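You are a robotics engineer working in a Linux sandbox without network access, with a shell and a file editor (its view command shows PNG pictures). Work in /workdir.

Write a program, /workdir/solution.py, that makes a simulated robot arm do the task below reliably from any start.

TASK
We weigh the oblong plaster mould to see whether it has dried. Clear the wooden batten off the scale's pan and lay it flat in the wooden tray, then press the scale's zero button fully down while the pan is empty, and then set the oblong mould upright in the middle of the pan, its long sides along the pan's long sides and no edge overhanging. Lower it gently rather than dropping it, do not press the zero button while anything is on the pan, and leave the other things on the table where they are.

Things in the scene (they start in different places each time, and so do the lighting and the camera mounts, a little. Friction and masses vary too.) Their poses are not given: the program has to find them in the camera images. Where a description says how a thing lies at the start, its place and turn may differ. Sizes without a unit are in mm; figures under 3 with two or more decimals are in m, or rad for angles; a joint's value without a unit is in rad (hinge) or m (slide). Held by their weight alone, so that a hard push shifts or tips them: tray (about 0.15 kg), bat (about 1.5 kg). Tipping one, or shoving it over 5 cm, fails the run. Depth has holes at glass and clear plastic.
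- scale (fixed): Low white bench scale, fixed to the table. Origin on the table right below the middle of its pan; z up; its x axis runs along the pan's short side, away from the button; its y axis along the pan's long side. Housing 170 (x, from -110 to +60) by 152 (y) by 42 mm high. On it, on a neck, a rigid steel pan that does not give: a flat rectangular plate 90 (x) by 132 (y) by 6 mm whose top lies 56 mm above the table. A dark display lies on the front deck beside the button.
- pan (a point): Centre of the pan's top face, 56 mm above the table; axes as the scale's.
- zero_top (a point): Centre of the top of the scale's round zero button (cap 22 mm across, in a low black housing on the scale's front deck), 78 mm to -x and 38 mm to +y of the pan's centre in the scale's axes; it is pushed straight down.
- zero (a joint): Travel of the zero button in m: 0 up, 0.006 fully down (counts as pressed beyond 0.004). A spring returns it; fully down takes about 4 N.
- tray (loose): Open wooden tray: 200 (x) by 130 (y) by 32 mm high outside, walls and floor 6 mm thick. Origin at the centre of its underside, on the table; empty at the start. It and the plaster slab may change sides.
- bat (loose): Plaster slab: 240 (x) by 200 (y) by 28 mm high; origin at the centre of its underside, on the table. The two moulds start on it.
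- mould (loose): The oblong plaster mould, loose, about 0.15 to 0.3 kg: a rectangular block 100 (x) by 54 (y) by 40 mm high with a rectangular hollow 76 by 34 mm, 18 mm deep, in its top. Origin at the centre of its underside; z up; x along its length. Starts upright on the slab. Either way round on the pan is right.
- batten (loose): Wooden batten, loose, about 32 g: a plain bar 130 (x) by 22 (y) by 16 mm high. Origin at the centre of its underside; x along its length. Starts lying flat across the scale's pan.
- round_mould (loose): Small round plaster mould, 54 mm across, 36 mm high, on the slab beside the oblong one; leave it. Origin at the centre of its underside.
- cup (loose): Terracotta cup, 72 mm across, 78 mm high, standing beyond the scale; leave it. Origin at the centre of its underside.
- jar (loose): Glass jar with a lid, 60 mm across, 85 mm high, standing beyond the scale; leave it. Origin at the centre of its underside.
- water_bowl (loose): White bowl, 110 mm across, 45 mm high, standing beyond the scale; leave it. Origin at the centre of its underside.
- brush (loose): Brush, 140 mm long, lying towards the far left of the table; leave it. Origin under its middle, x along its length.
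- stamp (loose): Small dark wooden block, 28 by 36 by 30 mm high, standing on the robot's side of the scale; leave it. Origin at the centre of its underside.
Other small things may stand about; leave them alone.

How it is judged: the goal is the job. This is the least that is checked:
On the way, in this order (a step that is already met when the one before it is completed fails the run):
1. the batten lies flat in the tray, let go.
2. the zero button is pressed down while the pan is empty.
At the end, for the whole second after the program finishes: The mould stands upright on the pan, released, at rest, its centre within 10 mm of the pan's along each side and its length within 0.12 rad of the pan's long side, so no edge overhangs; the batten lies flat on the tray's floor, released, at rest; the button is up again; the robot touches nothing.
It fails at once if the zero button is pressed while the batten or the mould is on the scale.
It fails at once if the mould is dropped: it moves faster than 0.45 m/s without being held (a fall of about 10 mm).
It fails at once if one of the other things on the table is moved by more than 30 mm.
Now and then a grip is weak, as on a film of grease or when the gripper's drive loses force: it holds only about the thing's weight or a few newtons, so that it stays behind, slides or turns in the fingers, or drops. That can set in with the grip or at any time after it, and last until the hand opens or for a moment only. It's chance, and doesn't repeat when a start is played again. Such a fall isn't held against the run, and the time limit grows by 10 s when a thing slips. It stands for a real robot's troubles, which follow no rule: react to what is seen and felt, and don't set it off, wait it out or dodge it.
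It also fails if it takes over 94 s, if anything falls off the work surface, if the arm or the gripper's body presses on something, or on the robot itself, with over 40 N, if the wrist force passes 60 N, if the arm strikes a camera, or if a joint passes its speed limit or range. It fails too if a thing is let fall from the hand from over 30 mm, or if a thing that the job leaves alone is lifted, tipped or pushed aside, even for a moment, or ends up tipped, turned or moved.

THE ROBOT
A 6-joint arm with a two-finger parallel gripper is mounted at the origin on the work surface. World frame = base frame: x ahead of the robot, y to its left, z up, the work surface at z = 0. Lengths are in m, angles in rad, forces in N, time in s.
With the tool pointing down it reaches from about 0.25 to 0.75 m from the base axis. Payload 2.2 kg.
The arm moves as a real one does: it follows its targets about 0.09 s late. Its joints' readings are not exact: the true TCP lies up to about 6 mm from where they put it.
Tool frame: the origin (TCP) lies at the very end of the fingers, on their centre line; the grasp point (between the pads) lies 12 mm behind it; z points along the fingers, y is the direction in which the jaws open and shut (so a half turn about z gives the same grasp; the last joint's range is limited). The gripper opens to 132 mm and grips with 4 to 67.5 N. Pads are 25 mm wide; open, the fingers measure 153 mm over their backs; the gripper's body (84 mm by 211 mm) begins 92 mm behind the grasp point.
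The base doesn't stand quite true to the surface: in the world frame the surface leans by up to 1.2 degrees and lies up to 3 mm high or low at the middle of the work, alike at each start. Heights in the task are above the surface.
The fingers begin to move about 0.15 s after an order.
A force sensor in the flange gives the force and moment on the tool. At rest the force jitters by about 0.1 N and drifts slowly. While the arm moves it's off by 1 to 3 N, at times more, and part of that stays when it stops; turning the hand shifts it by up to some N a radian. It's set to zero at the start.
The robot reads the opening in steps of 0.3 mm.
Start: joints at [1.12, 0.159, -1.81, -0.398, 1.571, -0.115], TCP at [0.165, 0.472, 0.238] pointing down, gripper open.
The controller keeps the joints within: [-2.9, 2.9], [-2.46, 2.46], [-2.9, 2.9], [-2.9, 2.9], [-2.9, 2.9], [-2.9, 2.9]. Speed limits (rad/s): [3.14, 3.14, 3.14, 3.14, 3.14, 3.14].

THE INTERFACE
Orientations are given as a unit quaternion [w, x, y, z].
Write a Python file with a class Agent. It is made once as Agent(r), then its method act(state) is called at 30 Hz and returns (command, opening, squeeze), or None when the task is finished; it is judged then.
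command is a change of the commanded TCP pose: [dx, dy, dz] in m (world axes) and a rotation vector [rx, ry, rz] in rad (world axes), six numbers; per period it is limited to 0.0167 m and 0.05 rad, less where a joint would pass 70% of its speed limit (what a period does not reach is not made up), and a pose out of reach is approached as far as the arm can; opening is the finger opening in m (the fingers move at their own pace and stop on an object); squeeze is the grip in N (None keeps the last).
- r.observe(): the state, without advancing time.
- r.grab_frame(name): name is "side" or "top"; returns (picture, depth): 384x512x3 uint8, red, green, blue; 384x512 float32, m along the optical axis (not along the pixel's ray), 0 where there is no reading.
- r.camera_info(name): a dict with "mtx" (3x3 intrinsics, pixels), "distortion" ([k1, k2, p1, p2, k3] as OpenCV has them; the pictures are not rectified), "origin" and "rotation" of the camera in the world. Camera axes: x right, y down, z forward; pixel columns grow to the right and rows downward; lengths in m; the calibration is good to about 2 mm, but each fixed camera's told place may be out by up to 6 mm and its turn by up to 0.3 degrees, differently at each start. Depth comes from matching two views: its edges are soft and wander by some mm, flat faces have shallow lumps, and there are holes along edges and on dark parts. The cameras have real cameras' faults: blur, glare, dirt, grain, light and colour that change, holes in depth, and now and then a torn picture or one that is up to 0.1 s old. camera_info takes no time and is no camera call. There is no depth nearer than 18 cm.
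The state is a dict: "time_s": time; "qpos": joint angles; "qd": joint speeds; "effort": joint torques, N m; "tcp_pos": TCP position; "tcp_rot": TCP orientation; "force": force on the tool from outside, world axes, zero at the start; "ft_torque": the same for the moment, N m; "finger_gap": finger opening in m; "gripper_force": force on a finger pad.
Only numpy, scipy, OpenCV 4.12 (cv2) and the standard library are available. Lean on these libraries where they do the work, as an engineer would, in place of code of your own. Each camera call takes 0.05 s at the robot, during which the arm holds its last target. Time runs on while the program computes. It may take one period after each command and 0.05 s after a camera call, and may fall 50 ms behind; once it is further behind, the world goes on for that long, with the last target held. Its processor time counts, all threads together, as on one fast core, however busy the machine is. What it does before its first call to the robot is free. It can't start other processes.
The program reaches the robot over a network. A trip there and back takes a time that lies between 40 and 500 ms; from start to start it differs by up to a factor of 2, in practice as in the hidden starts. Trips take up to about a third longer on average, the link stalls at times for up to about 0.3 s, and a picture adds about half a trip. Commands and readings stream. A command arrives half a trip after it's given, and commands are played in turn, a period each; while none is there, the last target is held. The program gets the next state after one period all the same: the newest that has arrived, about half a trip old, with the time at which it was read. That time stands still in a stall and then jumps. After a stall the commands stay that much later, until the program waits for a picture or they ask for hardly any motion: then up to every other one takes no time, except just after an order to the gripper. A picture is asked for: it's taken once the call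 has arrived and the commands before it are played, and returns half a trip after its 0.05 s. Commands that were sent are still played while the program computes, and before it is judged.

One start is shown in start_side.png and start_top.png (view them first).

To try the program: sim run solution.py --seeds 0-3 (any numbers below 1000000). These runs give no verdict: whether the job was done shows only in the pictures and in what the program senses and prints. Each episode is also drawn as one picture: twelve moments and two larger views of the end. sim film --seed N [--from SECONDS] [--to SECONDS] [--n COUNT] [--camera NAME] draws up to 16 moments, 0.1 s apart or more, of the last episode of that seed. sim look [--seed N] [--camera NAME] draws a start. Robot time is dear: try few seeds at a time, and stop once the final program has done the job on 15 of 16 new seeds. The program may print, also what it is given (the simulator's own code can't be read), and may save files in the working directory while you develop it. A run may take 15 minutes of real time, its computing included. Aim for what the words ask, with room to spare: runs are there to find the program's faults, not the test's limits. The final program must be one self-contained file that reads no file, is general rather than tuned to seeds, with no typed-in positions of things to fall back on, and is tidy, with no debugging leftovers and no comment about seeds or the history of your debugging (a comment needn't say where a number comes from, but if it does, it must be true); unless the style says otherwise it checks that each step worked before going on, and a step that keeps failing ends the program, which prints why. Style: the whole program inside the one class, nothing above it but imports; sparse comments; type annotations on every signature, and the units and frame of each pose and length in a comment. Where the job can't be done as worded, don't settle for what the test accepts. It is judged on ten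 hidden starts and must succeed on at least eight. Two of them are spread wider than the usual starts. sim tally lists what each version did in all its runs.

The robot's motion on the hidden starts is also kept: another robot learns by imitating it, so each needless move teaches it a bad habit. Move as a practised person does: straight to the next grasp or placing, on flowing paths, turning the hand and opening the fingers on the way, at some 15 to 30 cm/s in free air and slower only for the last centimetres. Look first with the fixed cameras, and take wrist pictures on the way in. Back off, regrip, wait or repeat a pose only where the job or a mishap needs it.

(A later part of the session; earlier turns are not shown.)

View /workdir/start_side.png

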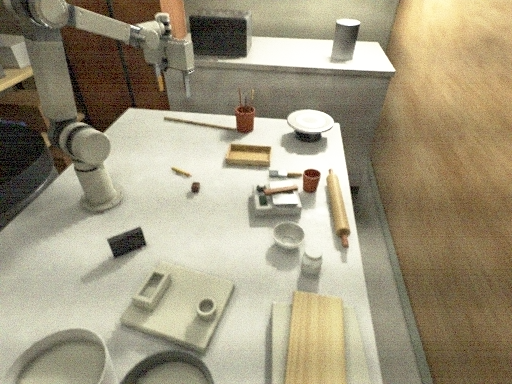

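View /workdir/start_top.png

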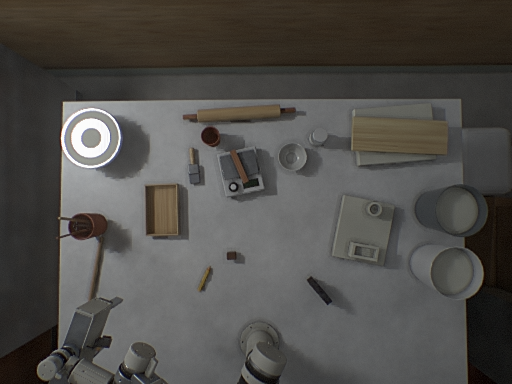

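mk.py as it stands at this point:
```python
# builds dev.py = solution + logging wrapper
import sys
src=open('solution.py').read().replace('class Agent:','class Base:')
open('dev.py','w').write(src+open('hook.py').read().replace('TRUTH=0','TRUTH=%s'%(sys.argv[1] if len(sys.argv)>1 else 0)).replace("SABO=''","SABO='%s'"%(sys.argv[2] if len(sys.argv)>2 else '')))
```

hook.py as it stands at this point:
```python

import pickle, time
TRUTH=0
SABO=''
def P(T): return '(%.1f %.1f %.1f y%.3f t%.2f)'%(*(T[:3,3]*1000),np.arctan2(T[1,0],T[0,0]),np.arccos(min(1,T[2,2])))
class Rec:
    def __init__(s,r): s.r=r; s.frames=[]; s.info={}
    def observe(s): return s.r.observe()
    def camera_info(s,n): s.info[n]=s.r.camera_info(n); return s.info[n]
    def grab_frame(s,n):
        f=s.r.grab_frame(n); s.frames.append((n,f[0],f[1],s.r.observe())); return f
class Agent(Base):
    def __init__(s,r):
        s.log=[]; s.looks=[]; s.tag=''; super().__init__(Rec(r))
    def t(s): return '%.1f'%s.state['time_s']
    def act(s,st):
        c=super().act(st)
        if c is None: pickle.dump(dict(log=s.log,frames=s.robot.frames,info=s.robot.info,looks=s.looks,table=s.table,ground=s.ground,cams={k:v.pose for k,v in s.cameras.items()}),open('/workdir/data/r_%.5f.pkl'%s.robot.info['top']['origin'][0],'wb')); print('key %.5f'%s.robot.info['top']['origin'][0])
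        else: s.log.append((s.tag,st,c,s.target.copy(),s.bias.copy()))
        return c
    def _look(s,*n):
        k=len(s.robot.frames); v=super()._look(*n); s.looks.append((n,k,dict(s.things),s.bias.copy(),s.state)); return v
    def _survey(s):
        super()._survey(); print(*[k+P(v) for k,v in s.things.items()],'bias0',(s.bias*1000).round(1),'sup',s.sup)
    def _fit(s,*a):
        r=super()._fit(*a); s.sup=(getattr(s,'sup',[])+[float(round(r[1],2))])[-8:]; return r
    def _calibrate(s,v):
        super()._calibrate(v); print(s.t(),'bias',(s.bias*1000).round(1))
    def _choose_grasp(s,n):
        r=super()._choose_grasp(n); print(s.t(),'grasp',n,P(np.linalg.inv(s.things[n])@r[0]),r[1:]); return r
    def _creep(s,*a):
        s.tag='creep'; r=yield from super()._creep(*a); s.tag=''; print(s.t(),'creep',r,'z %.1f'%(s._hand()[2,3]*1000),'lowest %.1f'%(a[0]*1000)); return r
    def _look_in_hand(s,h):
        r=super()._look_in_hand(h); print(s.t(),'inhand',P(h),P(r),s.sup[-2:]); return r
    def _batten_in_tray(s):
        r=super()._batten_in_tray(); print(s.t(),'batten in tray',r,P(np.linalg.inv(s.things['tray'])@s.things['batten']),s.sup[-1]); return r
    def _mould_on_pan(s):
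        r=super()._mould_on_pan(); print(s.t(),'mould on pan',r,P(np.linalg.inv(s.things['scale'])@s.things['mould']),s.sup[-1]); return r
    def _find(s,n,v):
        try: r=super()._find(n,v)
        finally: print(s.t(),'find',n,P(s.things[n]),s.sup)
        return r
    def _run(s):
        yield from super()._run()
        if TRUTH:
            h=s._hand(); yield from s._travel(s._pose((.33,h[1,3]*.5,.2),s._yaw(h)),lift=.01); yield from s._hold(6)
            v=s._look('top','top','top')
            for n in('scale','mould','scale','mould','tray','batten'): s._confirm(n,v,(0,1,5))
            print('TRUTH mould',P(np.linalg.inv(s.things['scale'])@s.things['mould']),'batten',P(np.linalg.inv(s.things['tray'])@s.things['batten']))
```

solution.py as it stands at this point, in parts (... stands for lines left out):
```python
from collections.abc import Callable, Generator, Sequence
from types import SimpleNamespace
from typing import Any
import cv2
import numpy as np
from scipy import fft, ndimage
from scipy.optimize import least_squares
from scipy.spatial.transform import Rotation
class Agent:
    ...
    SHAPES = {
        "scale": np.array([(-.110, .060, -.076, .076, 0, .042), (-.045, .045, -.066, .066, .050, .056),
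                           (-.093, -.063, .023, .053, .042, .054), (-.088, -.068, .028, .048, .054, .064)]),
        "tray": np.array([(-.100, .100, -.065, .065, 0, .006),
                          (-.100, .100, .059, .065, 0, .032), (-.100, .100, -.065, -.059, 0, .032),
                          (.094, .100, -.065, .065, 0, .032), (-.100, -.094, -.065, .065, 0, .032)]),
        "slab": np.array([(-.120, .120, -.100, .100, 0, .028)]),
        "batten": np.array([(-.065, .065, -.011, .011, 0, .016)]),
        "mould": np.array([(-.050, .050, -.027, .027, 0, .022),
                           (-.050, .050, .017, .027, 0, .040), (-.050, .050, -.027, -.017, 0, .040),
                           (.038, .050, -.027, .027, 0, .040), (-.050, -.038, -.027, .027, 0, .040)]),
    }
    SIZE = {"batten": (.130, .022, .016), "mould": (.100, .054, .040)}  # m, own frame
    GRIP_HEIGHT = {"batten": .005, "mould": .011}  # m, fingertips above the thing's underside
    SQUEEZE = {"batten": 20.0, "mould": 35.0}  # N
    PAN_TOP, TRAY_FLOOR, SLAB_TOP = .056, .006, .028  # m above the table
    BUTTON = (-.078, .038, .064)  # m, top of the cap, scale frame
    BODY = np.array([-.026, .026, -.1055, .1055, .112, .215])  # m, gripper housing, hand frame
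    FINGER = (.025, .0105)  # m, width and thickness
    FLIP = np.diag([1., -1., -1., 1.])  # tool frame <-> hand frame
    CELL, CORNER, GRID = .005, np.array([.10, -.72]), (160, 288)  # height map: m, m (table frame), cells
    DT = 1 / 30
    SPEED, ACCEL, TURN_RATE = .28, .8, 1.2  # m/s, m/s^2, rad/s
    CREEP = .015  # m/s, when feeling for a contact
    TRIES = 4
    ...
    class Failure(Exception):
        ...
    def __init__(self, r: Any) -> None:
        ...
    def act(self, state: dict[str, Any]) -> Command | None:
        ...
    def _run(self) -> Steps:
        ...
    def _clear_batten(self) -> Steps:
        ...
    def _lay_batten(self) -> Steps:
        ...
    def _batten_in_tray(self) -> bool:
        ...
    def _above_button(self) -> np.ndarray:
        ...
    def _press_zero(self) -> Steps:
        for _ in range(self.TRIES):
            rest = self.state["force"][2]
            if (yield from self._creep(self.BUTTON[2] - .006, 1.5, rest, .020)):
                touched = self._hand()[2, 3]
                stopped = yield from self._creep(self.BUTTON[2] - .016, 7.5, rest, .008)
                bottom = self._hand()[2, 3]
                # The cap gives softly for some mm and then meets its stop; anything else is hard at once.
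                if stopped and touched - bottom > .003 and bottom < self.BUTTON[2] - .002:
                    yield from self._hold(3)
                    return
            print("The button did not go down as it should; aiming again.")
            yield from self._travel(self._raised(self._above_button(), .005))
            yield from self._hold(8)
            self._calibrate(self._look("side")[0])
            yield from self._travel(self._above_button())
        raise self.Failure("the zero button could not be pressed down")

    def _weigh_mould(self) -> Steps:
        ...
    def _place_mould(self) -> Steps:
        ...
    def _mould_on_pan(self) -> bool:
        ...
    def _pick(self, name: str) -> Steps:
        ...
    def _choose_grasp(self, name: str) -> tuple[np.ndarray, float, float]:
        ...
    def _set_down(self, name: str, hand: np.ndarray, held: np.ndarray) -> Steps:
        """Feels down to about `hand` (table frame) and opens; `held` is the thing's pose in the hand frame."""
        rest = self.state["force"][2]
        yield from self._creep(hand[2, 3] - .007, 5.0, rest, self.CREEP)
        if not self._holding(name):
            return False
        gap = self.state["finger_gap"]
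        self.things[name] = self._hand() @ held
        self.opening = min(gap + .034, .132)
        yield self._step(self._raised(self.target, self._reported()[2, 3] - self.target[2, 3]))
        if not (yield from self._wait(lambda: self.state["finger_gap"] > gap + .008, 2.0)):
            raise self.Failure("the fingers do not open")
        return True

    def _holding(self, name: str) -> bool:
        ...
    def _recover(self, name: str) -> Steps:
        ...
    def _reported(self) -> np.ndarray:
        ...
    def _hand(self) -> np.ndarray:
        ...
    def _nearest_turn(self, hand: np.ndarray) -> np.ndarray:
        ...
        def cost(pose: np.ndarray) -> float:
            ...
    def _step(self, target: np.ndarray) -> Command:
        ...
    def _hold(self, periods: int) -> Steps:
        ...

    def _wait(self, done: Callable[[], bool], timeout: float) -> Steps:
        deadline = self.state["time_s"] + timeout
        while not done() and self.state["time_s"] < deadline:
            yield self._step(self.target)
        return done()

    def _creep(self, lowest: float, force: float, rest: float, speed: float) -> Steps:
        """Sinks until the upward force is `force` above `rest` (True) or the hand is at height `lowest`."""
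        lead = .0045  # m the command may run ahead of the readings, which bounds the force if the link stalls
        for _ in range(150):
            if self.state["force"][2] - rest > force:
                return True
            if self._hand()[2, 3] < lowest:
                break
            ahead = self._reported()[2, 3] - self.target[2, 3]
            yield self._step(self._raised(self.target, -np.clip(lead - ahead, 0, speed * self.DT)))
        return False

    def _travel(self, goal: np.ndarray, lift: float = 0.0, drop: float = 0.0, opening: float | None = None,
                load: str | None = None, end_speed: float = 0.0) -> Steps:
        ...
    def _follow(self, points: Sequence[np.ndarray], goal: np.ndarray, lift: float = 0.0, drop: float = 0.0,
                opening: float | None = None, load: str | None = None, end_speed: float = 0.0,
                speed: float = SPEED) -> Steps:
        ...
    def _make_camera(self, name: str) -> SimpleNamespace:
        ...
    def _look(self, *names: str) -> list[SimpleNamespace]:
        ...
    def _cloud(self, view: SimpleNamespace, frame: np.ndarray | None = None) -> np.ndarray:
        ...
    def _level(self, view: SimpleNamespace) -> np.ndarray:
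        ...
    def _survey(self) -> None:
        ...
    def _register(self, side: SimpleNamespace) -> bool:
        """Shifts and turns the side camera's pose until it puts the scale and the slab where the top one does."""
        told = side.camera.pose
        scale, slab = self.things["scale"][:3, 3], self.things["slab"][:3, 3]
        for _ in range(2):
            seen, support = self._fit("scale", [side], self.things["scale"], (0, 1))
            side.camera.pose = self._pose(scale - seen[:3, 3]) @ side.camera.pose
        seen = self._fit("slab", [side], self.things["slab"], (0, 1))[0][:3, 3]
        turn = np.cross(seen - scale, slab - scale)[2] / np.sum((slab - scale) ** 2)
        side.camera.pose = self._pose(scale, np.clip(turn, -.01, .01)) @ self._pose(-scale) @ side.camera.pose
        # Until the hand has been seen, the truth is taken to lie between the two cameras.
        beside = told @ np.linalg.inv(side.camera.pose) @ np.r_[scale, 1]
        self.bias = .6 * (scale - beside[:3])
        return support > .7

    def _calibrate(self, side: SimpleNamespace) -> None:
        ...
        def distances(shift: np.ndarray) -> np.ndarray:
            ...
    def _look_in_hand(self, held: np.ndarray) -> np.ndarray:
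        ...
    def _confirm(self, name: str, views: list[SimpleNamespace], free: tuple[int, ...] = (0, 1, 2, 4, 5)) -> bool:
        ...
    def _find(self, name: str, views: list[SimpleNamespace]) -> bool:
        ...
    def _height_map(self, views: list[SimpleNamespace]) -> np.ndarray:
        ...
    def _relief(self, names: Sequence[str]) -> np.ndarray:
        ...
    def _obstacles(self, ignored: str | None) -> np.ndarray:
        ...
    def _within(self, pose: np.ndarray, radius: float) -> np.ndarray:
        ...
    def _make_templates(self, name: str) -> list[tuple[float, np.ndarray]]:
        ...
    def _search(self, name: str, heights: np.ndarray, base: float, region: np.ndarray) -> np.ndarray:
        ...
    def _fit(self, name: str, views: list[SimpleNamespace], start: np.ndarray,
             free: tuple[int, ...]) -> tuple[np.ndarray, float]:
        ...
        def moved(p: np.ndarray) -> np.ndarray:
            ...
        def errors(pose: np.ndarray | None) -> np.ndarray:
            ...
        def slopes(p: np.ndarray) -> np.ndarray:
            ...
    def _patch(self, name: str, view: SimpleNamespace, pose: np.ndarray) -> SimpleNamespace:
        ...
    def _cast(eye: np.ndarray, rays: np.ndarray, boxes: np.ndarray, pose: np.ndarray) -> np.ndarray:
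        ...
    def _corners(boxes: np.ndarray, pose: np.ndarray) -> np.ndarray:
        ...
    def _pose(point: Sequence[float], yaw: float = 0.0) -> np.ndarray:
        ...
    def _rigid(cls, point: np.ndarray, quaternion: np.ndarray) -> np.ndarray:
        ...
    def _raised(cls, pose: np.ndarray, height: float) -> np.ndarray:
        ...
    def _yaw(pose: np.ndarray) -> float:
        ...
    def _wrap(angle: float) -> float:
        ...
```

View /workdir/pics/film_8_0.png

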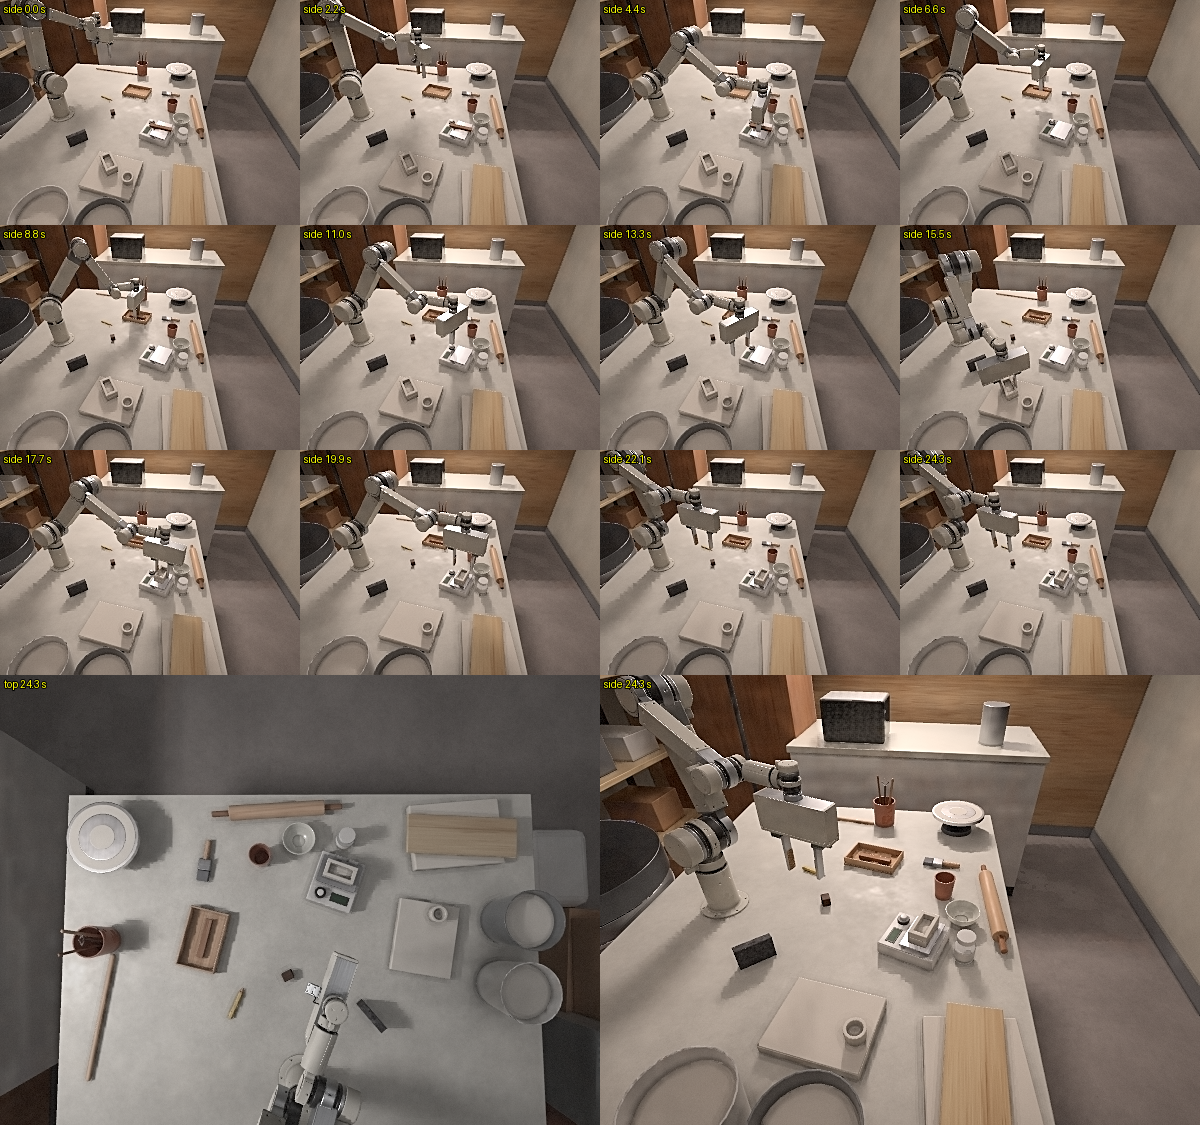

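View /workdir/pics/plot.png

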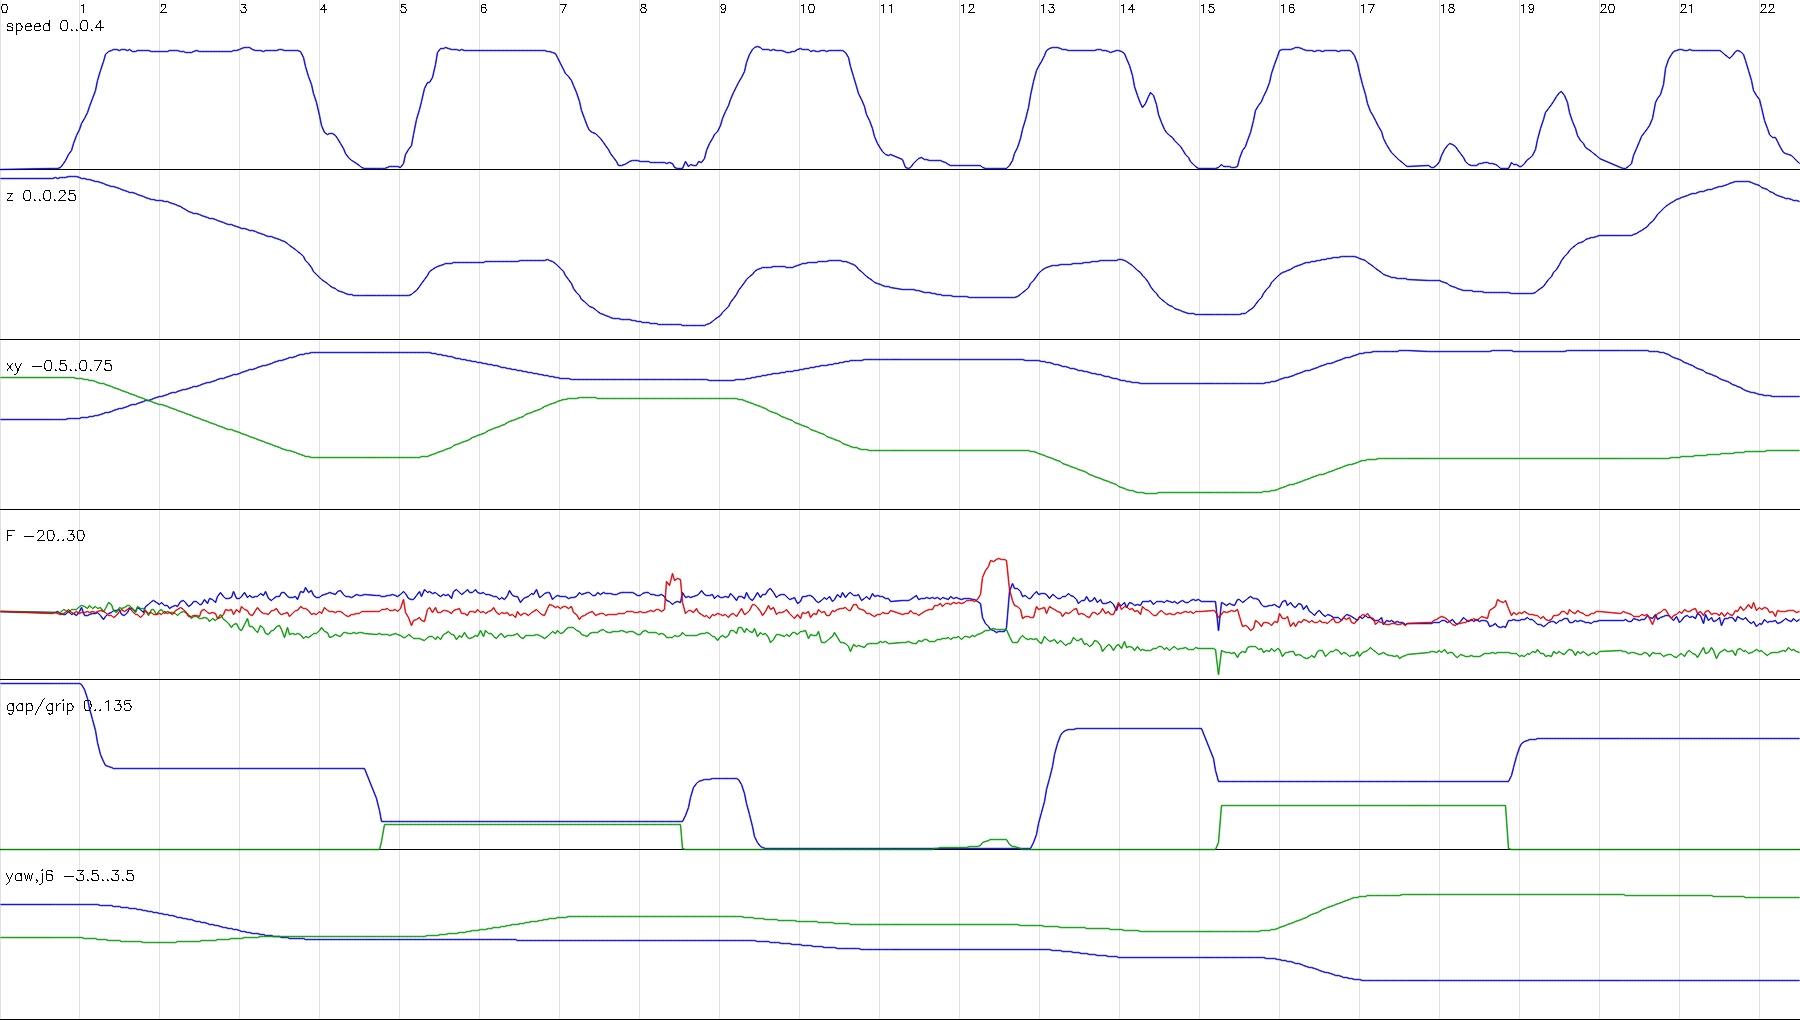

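```bash
cd /workdir; python3 - <<'E'
s=open('solution.py').read()
def rep(a,b):
    global s
    assert s.count(a)==1,a
    s=s.replace(a,b)
rep('''            if (yield from self._creep(self.BUTTON[2] - .006, 1.5, rest, .020)):
                touched = self._hand()[2, 3]
                stopped = yield from self._creep(self.BUTTON[2] - .016, 7.5, rest, .008)
                bottom = self._hand()[2, 3]
                # The cap gives softly for some mm and then meets its stop; anything else is hard at once.
                if stopped and touched - bottom > .003 and bottom < self.BUTTON[2] - .002:
''','''            touched, top = yield from self._creep(
                lambda: self.state["gripper_force"] > .3 or self.state["force"][2] > rest + 3,
                self.BUTTON[2] - .007, .020)
            if touched:
                stopped, _ = yield from self._creep(lambda: self.state["force"][2] > rest + 8,
                                                    self.BUTTON[2] - .016, .008)
                # The cap gives softly before it meets its stop; anything beside it is hard at once.
                if stopped and top - self._hand()[2, 3] > .004:
''')
rep('yield from self._creep(hand[2, 3] - .007, 5.0, rest, self.CREEP)','yield from self._creep(lambda: self.state["force"][2] > rest + 5, hand[2, 3] - .007, self.CREEP)')
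rep('''    def _creep(self, lowest: float, force: float, rest: float, speed: float) -> Steps:
        """Sinks until the upward force is `force` above `rest` (True) or the hand is at height `lowest`."""
        lead = .0045  # m the command may run ahead of the readings, which bounds the force if the link stalls
        for _ in range(150):
            if self.state["force"][2] - rest > force:
                return True
            if self._hand()[2, 3] < lowest:
                break
''','''    def _creep(self, felt: Callable[[], bool], lowest: float, speed: float) -> Steps:
        """Sinks until `felt` or to height `lowest`; gives whether it was felt and the last height before."""
        lead = .0045  # m the command may run ahead of the readings, which bounds the force if the link stalls
        height = self._hand()[2, 3]  # m, table frame
        for _ in range(150):
            if felt() or height < lowest:
                break
            height = self._hand()[2, 3]
''')
rep('''speed * self.DT)))
        return False''','''speed * self.DT)))
        return felt(), height''')
rep('''        told = side.camera.pose
''','')
rep('beside = told @ np.linalg','beside = np.linalg.inv(self.table) @ side.camera.world @ np.linalg')
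open('solution.py','w').write(s)
h=open('hook.py').read()
h=h.replace("'lowest %.1f'%(a[0]*1000)","'lowest %.1f'%(a[1]*1000)").replace("'creep',r,","'creep',r[0],")
h=h.replace("        c=super().act(st)\n","""        if s.opening==0 and st['finger_gap']>.005 and len(s.log)>3 and s.log[-1][1]['gripper_force']>.7*s.squeeze and st['gripper_force']<.7*s.squeeze: print('%.2f'%st['time_s'],'!! grip force fell',st['gripper_force'],st['finger_gap'])
        c=super().act(st)
""")
h=h.replace(",'sup',s.sup)",",'minsup',min(s.sup))")
open('hook.py','w').write(h)
E
python3 mk.py 1; sim run dev.py --seeds 2-9 | grep -v drawn
```

```text
seed 2: ran (23.32 s, 0.27 s of it while the program computed)
  peaks (forces smoothed over 0.04 s; joint_speed as a share of its limit): {'wrist_N': 21.37, 'joint_speed': 0.3}
  printed:
    scale(650.7 65.6 0.0 y-0.286 t0.00) slab(493.2 -315.8 0.0 y3.003 t0.00) tray(451.2 356.9 0.0 y2.963 t0.00) batten(654.2 76.1 56.0 y2.637 t0.00) mould(453.2 -277.5 28.0 y2.910 t0.00) bias0 [ 0.9 -3.2 -0.1] minsup 0.92
    0.5 grasp batten (0.0 -0.0 5.0 y3.142 t0.00) (0.064, 0.022)
    4.3 bias [ 2.9  4.5 -1.3]
    7.3 creep True z 10.6 lowest 3.5
    9.7 batten in tray True (2.6 -5.4 5.7 y0.018 t0.00) 0.95
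    10.1 creep True z 67.9 lowest 57.0
    10.7 creep True z 61.8 lowest 48.0
    10.8 grasp mould (0.0 0.0 11.0 y3.142 t0.00) (0.096, 0.054)
    13.8 bias [ 3.1  4.7 -2.2]
    16.8 bias [ 2.4  5.1 -2.3]
    16.8 inhand (0.0 0.0 -10.8 y-3.142 t0.00) (-0.7 0.0 -10.6 y-3.142 t0.00) [0.88, 0.89]
    17.6 creep True z 66.4 lowest 59.6
    19.3 mould on pan True (1.9 -0.5 55.5 y-1.547 t0.03) 0.95
    Done: batten in the tray, scale zeroed, mould on the pan.
    TRUTH mould (3.0 -0.1 55.4 y-1.570 t0.03) batten (2.9 2.0 5.7 y-0.008 t0.00)
    key 0.51023
seed 3: ran (23.79 s, 0.26 s of it while the program computed)
  peaks (forces smoothed over 0.04 s; joint_speed as a share of its limit): {'wrist_N': 21.65, 'joint_speed': 0.43}
  printed:
    scale(624.5 -78.0 0.0 y0.060 t0.00) slab(508.9 -311.8 0.0 y2.739 t0.00) tray(410.7 372.9 0.0 y-0.004 t0.00) batten(634.3 -84.3 56.0 y0.529 t0.00) mould(497.9 -360.4 28.0 y2.368 t0.00) bias0 [-2.5 -0.8  2.8] minsup 0.91
    0.5 grasp batten (0.0 0.0 5.0 y-0.000 t0.00) (0.064, 0.022)
    4.6 bias [-1.1  2.8  0.6]
    8.2 creep True z 10.7 lowest 2.7
    11.2 batten in tray True (2.2 -3.5 5.4 y0.022 t0.02) 0.92
    11.7 creep True z 65.7 lowest 57.0
    12.2 creep True z 60.1 lowest 48.0
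    12.3 grasp mould (0.0 -0.0 11.0 y3.142 t0.00) (0.096, 0.054)
    14.9 bias [1.7 1.7 2.3]
    17.5 bias [-4.   2.3  0.2]
    17.5 inhand (-3.1 0.0 -13.6 y-3.142 t0.00) (-4.2 0.0 -11.2 y-3.142 t0.00) [0.94, 0.94]
    18.3 creep True z 68.5 lowest 60.2
    19.9 mould on pan True (1.1 -0.5 56.7 y1.619 t0.02) 0.93
    Done: batten in the tray, scale zeroed, mould on the pan.
    TRUTH mould (4.6 -2.0 56.7 y1.599 t0.02) batten (3.3 -5.4 5.4 y0.026 t0.02)
    key 0.52326
seed 4: ran (24.97 s, 0.3 s of it while the program computed)
  peaks (forces smoothed over 0.04 s; joint_speed as a share of its limit): {'wrist_N': 21.94, 'joint_speed': 0.31}
  printed:
    scale(649.2 -108.6 0.0 y-0.299 t0.00) slab(506.8 -354.1 0.0 y0.130 t0.00) tray(530.6 393.4 0.0 y-0.029 t0.00) batten(658.3 -107.1 56.0 y2.819 t0.00) mould(461.8 -368.7 28.0 y1.555 t0.00) bias0 [-0.8  1.7 -4.8] minsup 0.91
    0.6 grasp batten (0.0 0.0 5.0 y3.142 t0.00) (0.064, 0.022)
    5.0 bias [-6.2  6.  -8.7]
    8.7 creep True z 9.7 lowest 2.9
    11.8 batten in tray True (11.8 14.2 4.9 y-3.120 t0.01) 0.92
    12.2 creep True z 67.2 lowest 57.0
    12.8 creep True z 61.3 lowest 48.0
    12.9 grasp mould (0.0 0.0 11.0 y3.142 t0.00) (0.096, 0.054)
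    15.6 bias [-4.   6.6 -8.6]
    18.2 bias [-5.4  7.1 -8.1]
    18.2 inhand (-0.9 0.0 -11.9 y-3.142 t0.00) (-3.2 0.0 -11.7 y-3.142 t0.00) [0.93, 0.93]
    19.1 creep True z 68.9 lowest 60.7
    20.8 mould on pan True (0.7 3.1 56.1 y1.552 t0.00) 0.9
    Done: batten in the tray, scale zeroed, mould on the pan.
    TRUTH mould (2.9 -0.9 56.1 y1.612 t0.00) batten (11.5 -2.5 4.9 y-3.123 t0.01)
    key 0.49984
seed 5: ran (22.73 s, 0.28 s of it while the program computed)
  peaks (forces smoothed over 0.04 s; joint_speed as a share of its limit): {'wrist_N': 28.16, 'joint_speed': 0.26}
  printed:
    scale(521.3 -78.7 0.0 y-0.140 t0.00) slab(584.7 227.8 0.0 y2.603 t0.00) tray(467.3 -410.4 0.0 y3.004 t0.00) batten(518.1 -68.9 56.0 y0.057 t0.00) mould(559.9 226.5 28.0 y1.283 t0.00) bias0 [-0.3  2.3 -2.6] minsup 0.85
    0.6 grasp batten (0.0 -0.0 5.0 y0.000 t0.00) (0.064, 0.022)
    4.5 bias [-4.7  6.  -1. ]
    7.5 creep True z 13.6 lowest 6.2
    10.4 batten in tray True (-11.1 1.0 5.0 y-3.118 t0.01) 0.94
    10.8 creep True z 66.1 lowest 57.0
    11.3 creep True z 60.4 lowest 48.0
    11.4 grasp mould (0.0 0.0 11.0 y-0.000 t0.00) (0.096, 0.054)
    13.9 bias [-2.1  4.5 -1.1]
    16.5 bias [-4.2  6.7 -0.6]
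    16.5 inhand (0.4 0.0 -11.3 y-0.000 t0.00) (-0.4 0.0 -10.7 y-0.000 t0.00) [0.95, 0.95]
    17.4 creep True z 67.6 lowest 59.7
    19.1 mould on pan True (2.5 1.1 55.6 y1.596 t0.04) 0.95
    Done: batten in the tray, scale zeroed, mould on the pan.
    TRUTH mould (3.4 -0.2 55.5 y1.617 t0.04) batten (-10.5 1.4 5.0 y3.124 t0.01)
    key 0.50867
seed 6: ran (23.98 s, 0.25 s of it while the program computed)
  peaks (forces smoothed over 0.04 s; joint_speed as a share of its limit): {'wrist_N': 21.39, 'joint_speed': 0.45}
  printed:
    scale(601.4 95.1 0.0 y-0.352 t0.00) slab(474.3 372.1 0.0 y3.032 t0.00) tray(406.9 -288.2 0.0 y3.058 t0.00) batten(603.7 110.5 56.0 y-0.019 t0.00) mould(432.6 392.3 28.0 y1.764 t0.00) bias0 [-2.8 -2.1 -1.8] minsup 0.82
    0.6 grasp batten (0.0 0.0 5.0 y0.000 t0.00) (0.064, 0.022)
    4.2 bias [-5.4  2.1 -1.7]
    7.8 creep True z 9.5 lowest 4.8
    11.0 batten in tray True (-8.4 2.6 5.4 y3.124 t0.03) 0.95
    11.3 creep True z 67.5 lowest 57.0
    11.9 creep True z 61.5 lowest 48.0
    12.0 grasp mould (0.0 0.0 11.0 y3.142 t0.00) (0.096, 0.054)
    14.4 bias [-14.7  -3.   -3.7]
    17.3 bias [-3.8  4.6 -1.9]
    17.3 inhand (-2.4 0.0 -9.9 y3.142 t0.00) (-0.7 0.0 -10.9 y3.142 t0.00) [0.91, 0.91]
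    18.3 creep True z 66.4 lowest 59.9
    20.0 mould on pan True (2.0 1.0 55.6 y1.530 t0.07) 0.94
    Done: batten in the tray, scale zeroed, mould on the pan.
    TRUTH mould (2.6 -1.8 55.4 y1.538 t0.07) batten (-8.6 2.9 5.4 y-3.132 t0.03)
    key 0.53585
seed 7: ran (25.35 s, 0.26 s of it while the program computed)
  peaks (forces smoothed over 0.04 s; joint_speed as a share of its limit): {'wrist_N': 30.16, 'joint_speed': 0.41}
  printed:
    scale(595.8 -76.1 0.0 y-0.177 t0.00) slab(495.3 -406.8 0.0 y0.259 t0.00) tray(470.1 447.3 0.0 y3.037 t0.00) batten(590.0 -70.0 56.0 y2.356 t0.00) mould(440.7 -411.2 28.0 y-0.040 t0.00) bias0 [ 0.2 -1.3 -2.5] minsup 0.92
    0.5 grasp batten (-0.0 -0.0 5.0 y0.000 t0.00) (0.064, 0.022)
    4.5 bias [-5.7  2.2 -3.4]
    6.46 !! grip force fell 6.527354791760445 0.021929999999999998
    8.4 creep True z 8.5 lowest 3.8
    11.8 batten in tray True (1.6 -10.0 5.5 y0.060 t0.02) 0.94
    12.4 creep True z 65.4 lowest 57.0
    12.9 creep True z 59.3 lowest 48.0
    13.1 grasp mould (0.0 0.0 11.0 y0.000 t0.00) (0.096, 0.054)
    16.1 bias [ 0.6  0.1 -1.6]
    16.44 !! grip force fell 22.30809912085533 0.053922
    19.0 bias [-7.2  1.8 -3.1]
    19.0 inhand (-6.2 0.0 -13.3 y-0.000 t0.00) (-5.6 0.0 -12.4 y0.000 t0.00) [0.94, 0.93]
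    19.8 creep True z 70.0 lowest 61.4
    21.5 mould on pan True (2.2 2.0 54.6 y1.555 t0.02) 0.95
    Done: batten in the tray, scale zeroed, mould on the pan.
    TRUTH mould (6.3 2.2 54.6 y1.574 t0.02) batten (1.7 2.9 5.5 y0.030 t0.02)
    key 0.49548
seed 8: ran (22.91 s, 0.26 s of it while the program computed)
  peaks (forces smoothed over 0.04 s; joint_speed as a share of its limit): {'wrist_N': 28.9, 'joint_speed': 0.27}
  printed:
    scale(502.9 -102.5 -0.0 y-0.040 t0.00) slab(509.4 421.4 0.0 y2.908 t0.00) tray(407.3 -334.0 0.0 y-0.020 t0.00) batten(496.8 -108.6 56.0 y0.057 t0.00) mould(435.5 413.8 28.0 y1.604 t0.00) bias0 [-0.2  3.   2.9] minsup 0.8
    0.4 grasp batten (0.0 0.0 5.0 y-0.000 t0.00) (0.064, 0.022)
    4.3 bias [-3.3  1.9  2.9]
    7.0 creep True z 11.9 lowest 5.0
    9.4 batten in tray True (9.7 -1.2 3.6 y-0.008 t0.04) 0.94
    9.8 creep True z 65.1 lowest 57.0
    10.4 creep True z 59.3 lowest 48.0
    10.5 grasp mould (0.0 -0.0 11.0 y-0.000 t0.00) (0.096, 0.054)
    13.7 bias [-9.6  0.1 -0.2]
    17.0 bias [-3.2  3.   3.5]
    17.0 inhand (1.1 0.0 -8.9 y0.000 t0.00) (2.1 0.0 -11.3 y-0.000 t0.00) [0.94, 0.94]
    17.9 creep True z 68.2 lowest 60.3
    19.4 mould on pan True (1.0 0.1 57.0 y1.527 t0.02) 0.94
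    Done: batten in the tray, scale zeroed, mould on the pan.
    TRUTH mould (3.3 0.0 57.0 y1.554 t0.02) batten (7.3 -0.3 3.7 y-0.007 t0.04)
    key 0.53070
seed 9: ran (22.79 s, 0.25 s of it while the program computed)
  peaks (forces smoothed over 0.04 s; joint_speed as a share of its limit): {'wrist_N': 29.9, 'joint_speed': 0.48}
  printed:
    scale(505.7 -56.9 0.0 y-0.161 t0.00) slab(503.9 215.5 0.0 y2.858 t0.00) tray(434.4 -288.0 0.0 y2.904 t0.00) batten(495.6 -58.1 56.0 y2.481 t0.00) mould(468.7 219.7 28.0 y2.566 t0.00) bias0 [ 7.  -0.6  3.5] minsup 0.86
    0.6 grasp batten (0.0 0.0 5.0 y0.000 t0.00) (0.064, 0.022)
    4.3 bias [3.6 8.2 4.1]
    8.3 creep True z 12.1 lowest 5.3
    10.8 batten in tray True (8.5 12.7 4.4 y3.138 t0.03) 0.92
    11.1 creep True z 68.8 lowest 57.0
    11.7 creep True z 62.8 lowest 48.0
    11.8 grasp mould (0.0 -0.0 11.0 y3.142 t0.00) (0.096, 0.054)
    14.1 bias [3.5 9.2 3.5]
    16.7 bias [5.2 8.6 3.5]
    16.7 inhand (0.9 -0.0 -10.8 y3.142 t0.00) (-1.3 -0.0 -9.1 y3.142 t0.00) [0.93, 0.93]
    17.5 creep True z 66.5 lowest 58.1
    19.2 mould on pan True (0.6 0.3 59.1 y1.558 t0.01) 0.92
    Done: batten in the tray, scale zeroed, mould on the pan.
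    TRUTH mould (2.5 -1.8 59.0 y1.580 t0.01) batten (8.8 0.8 4.4 y3.130 t0.03)
    key 0.50916
8 run
```

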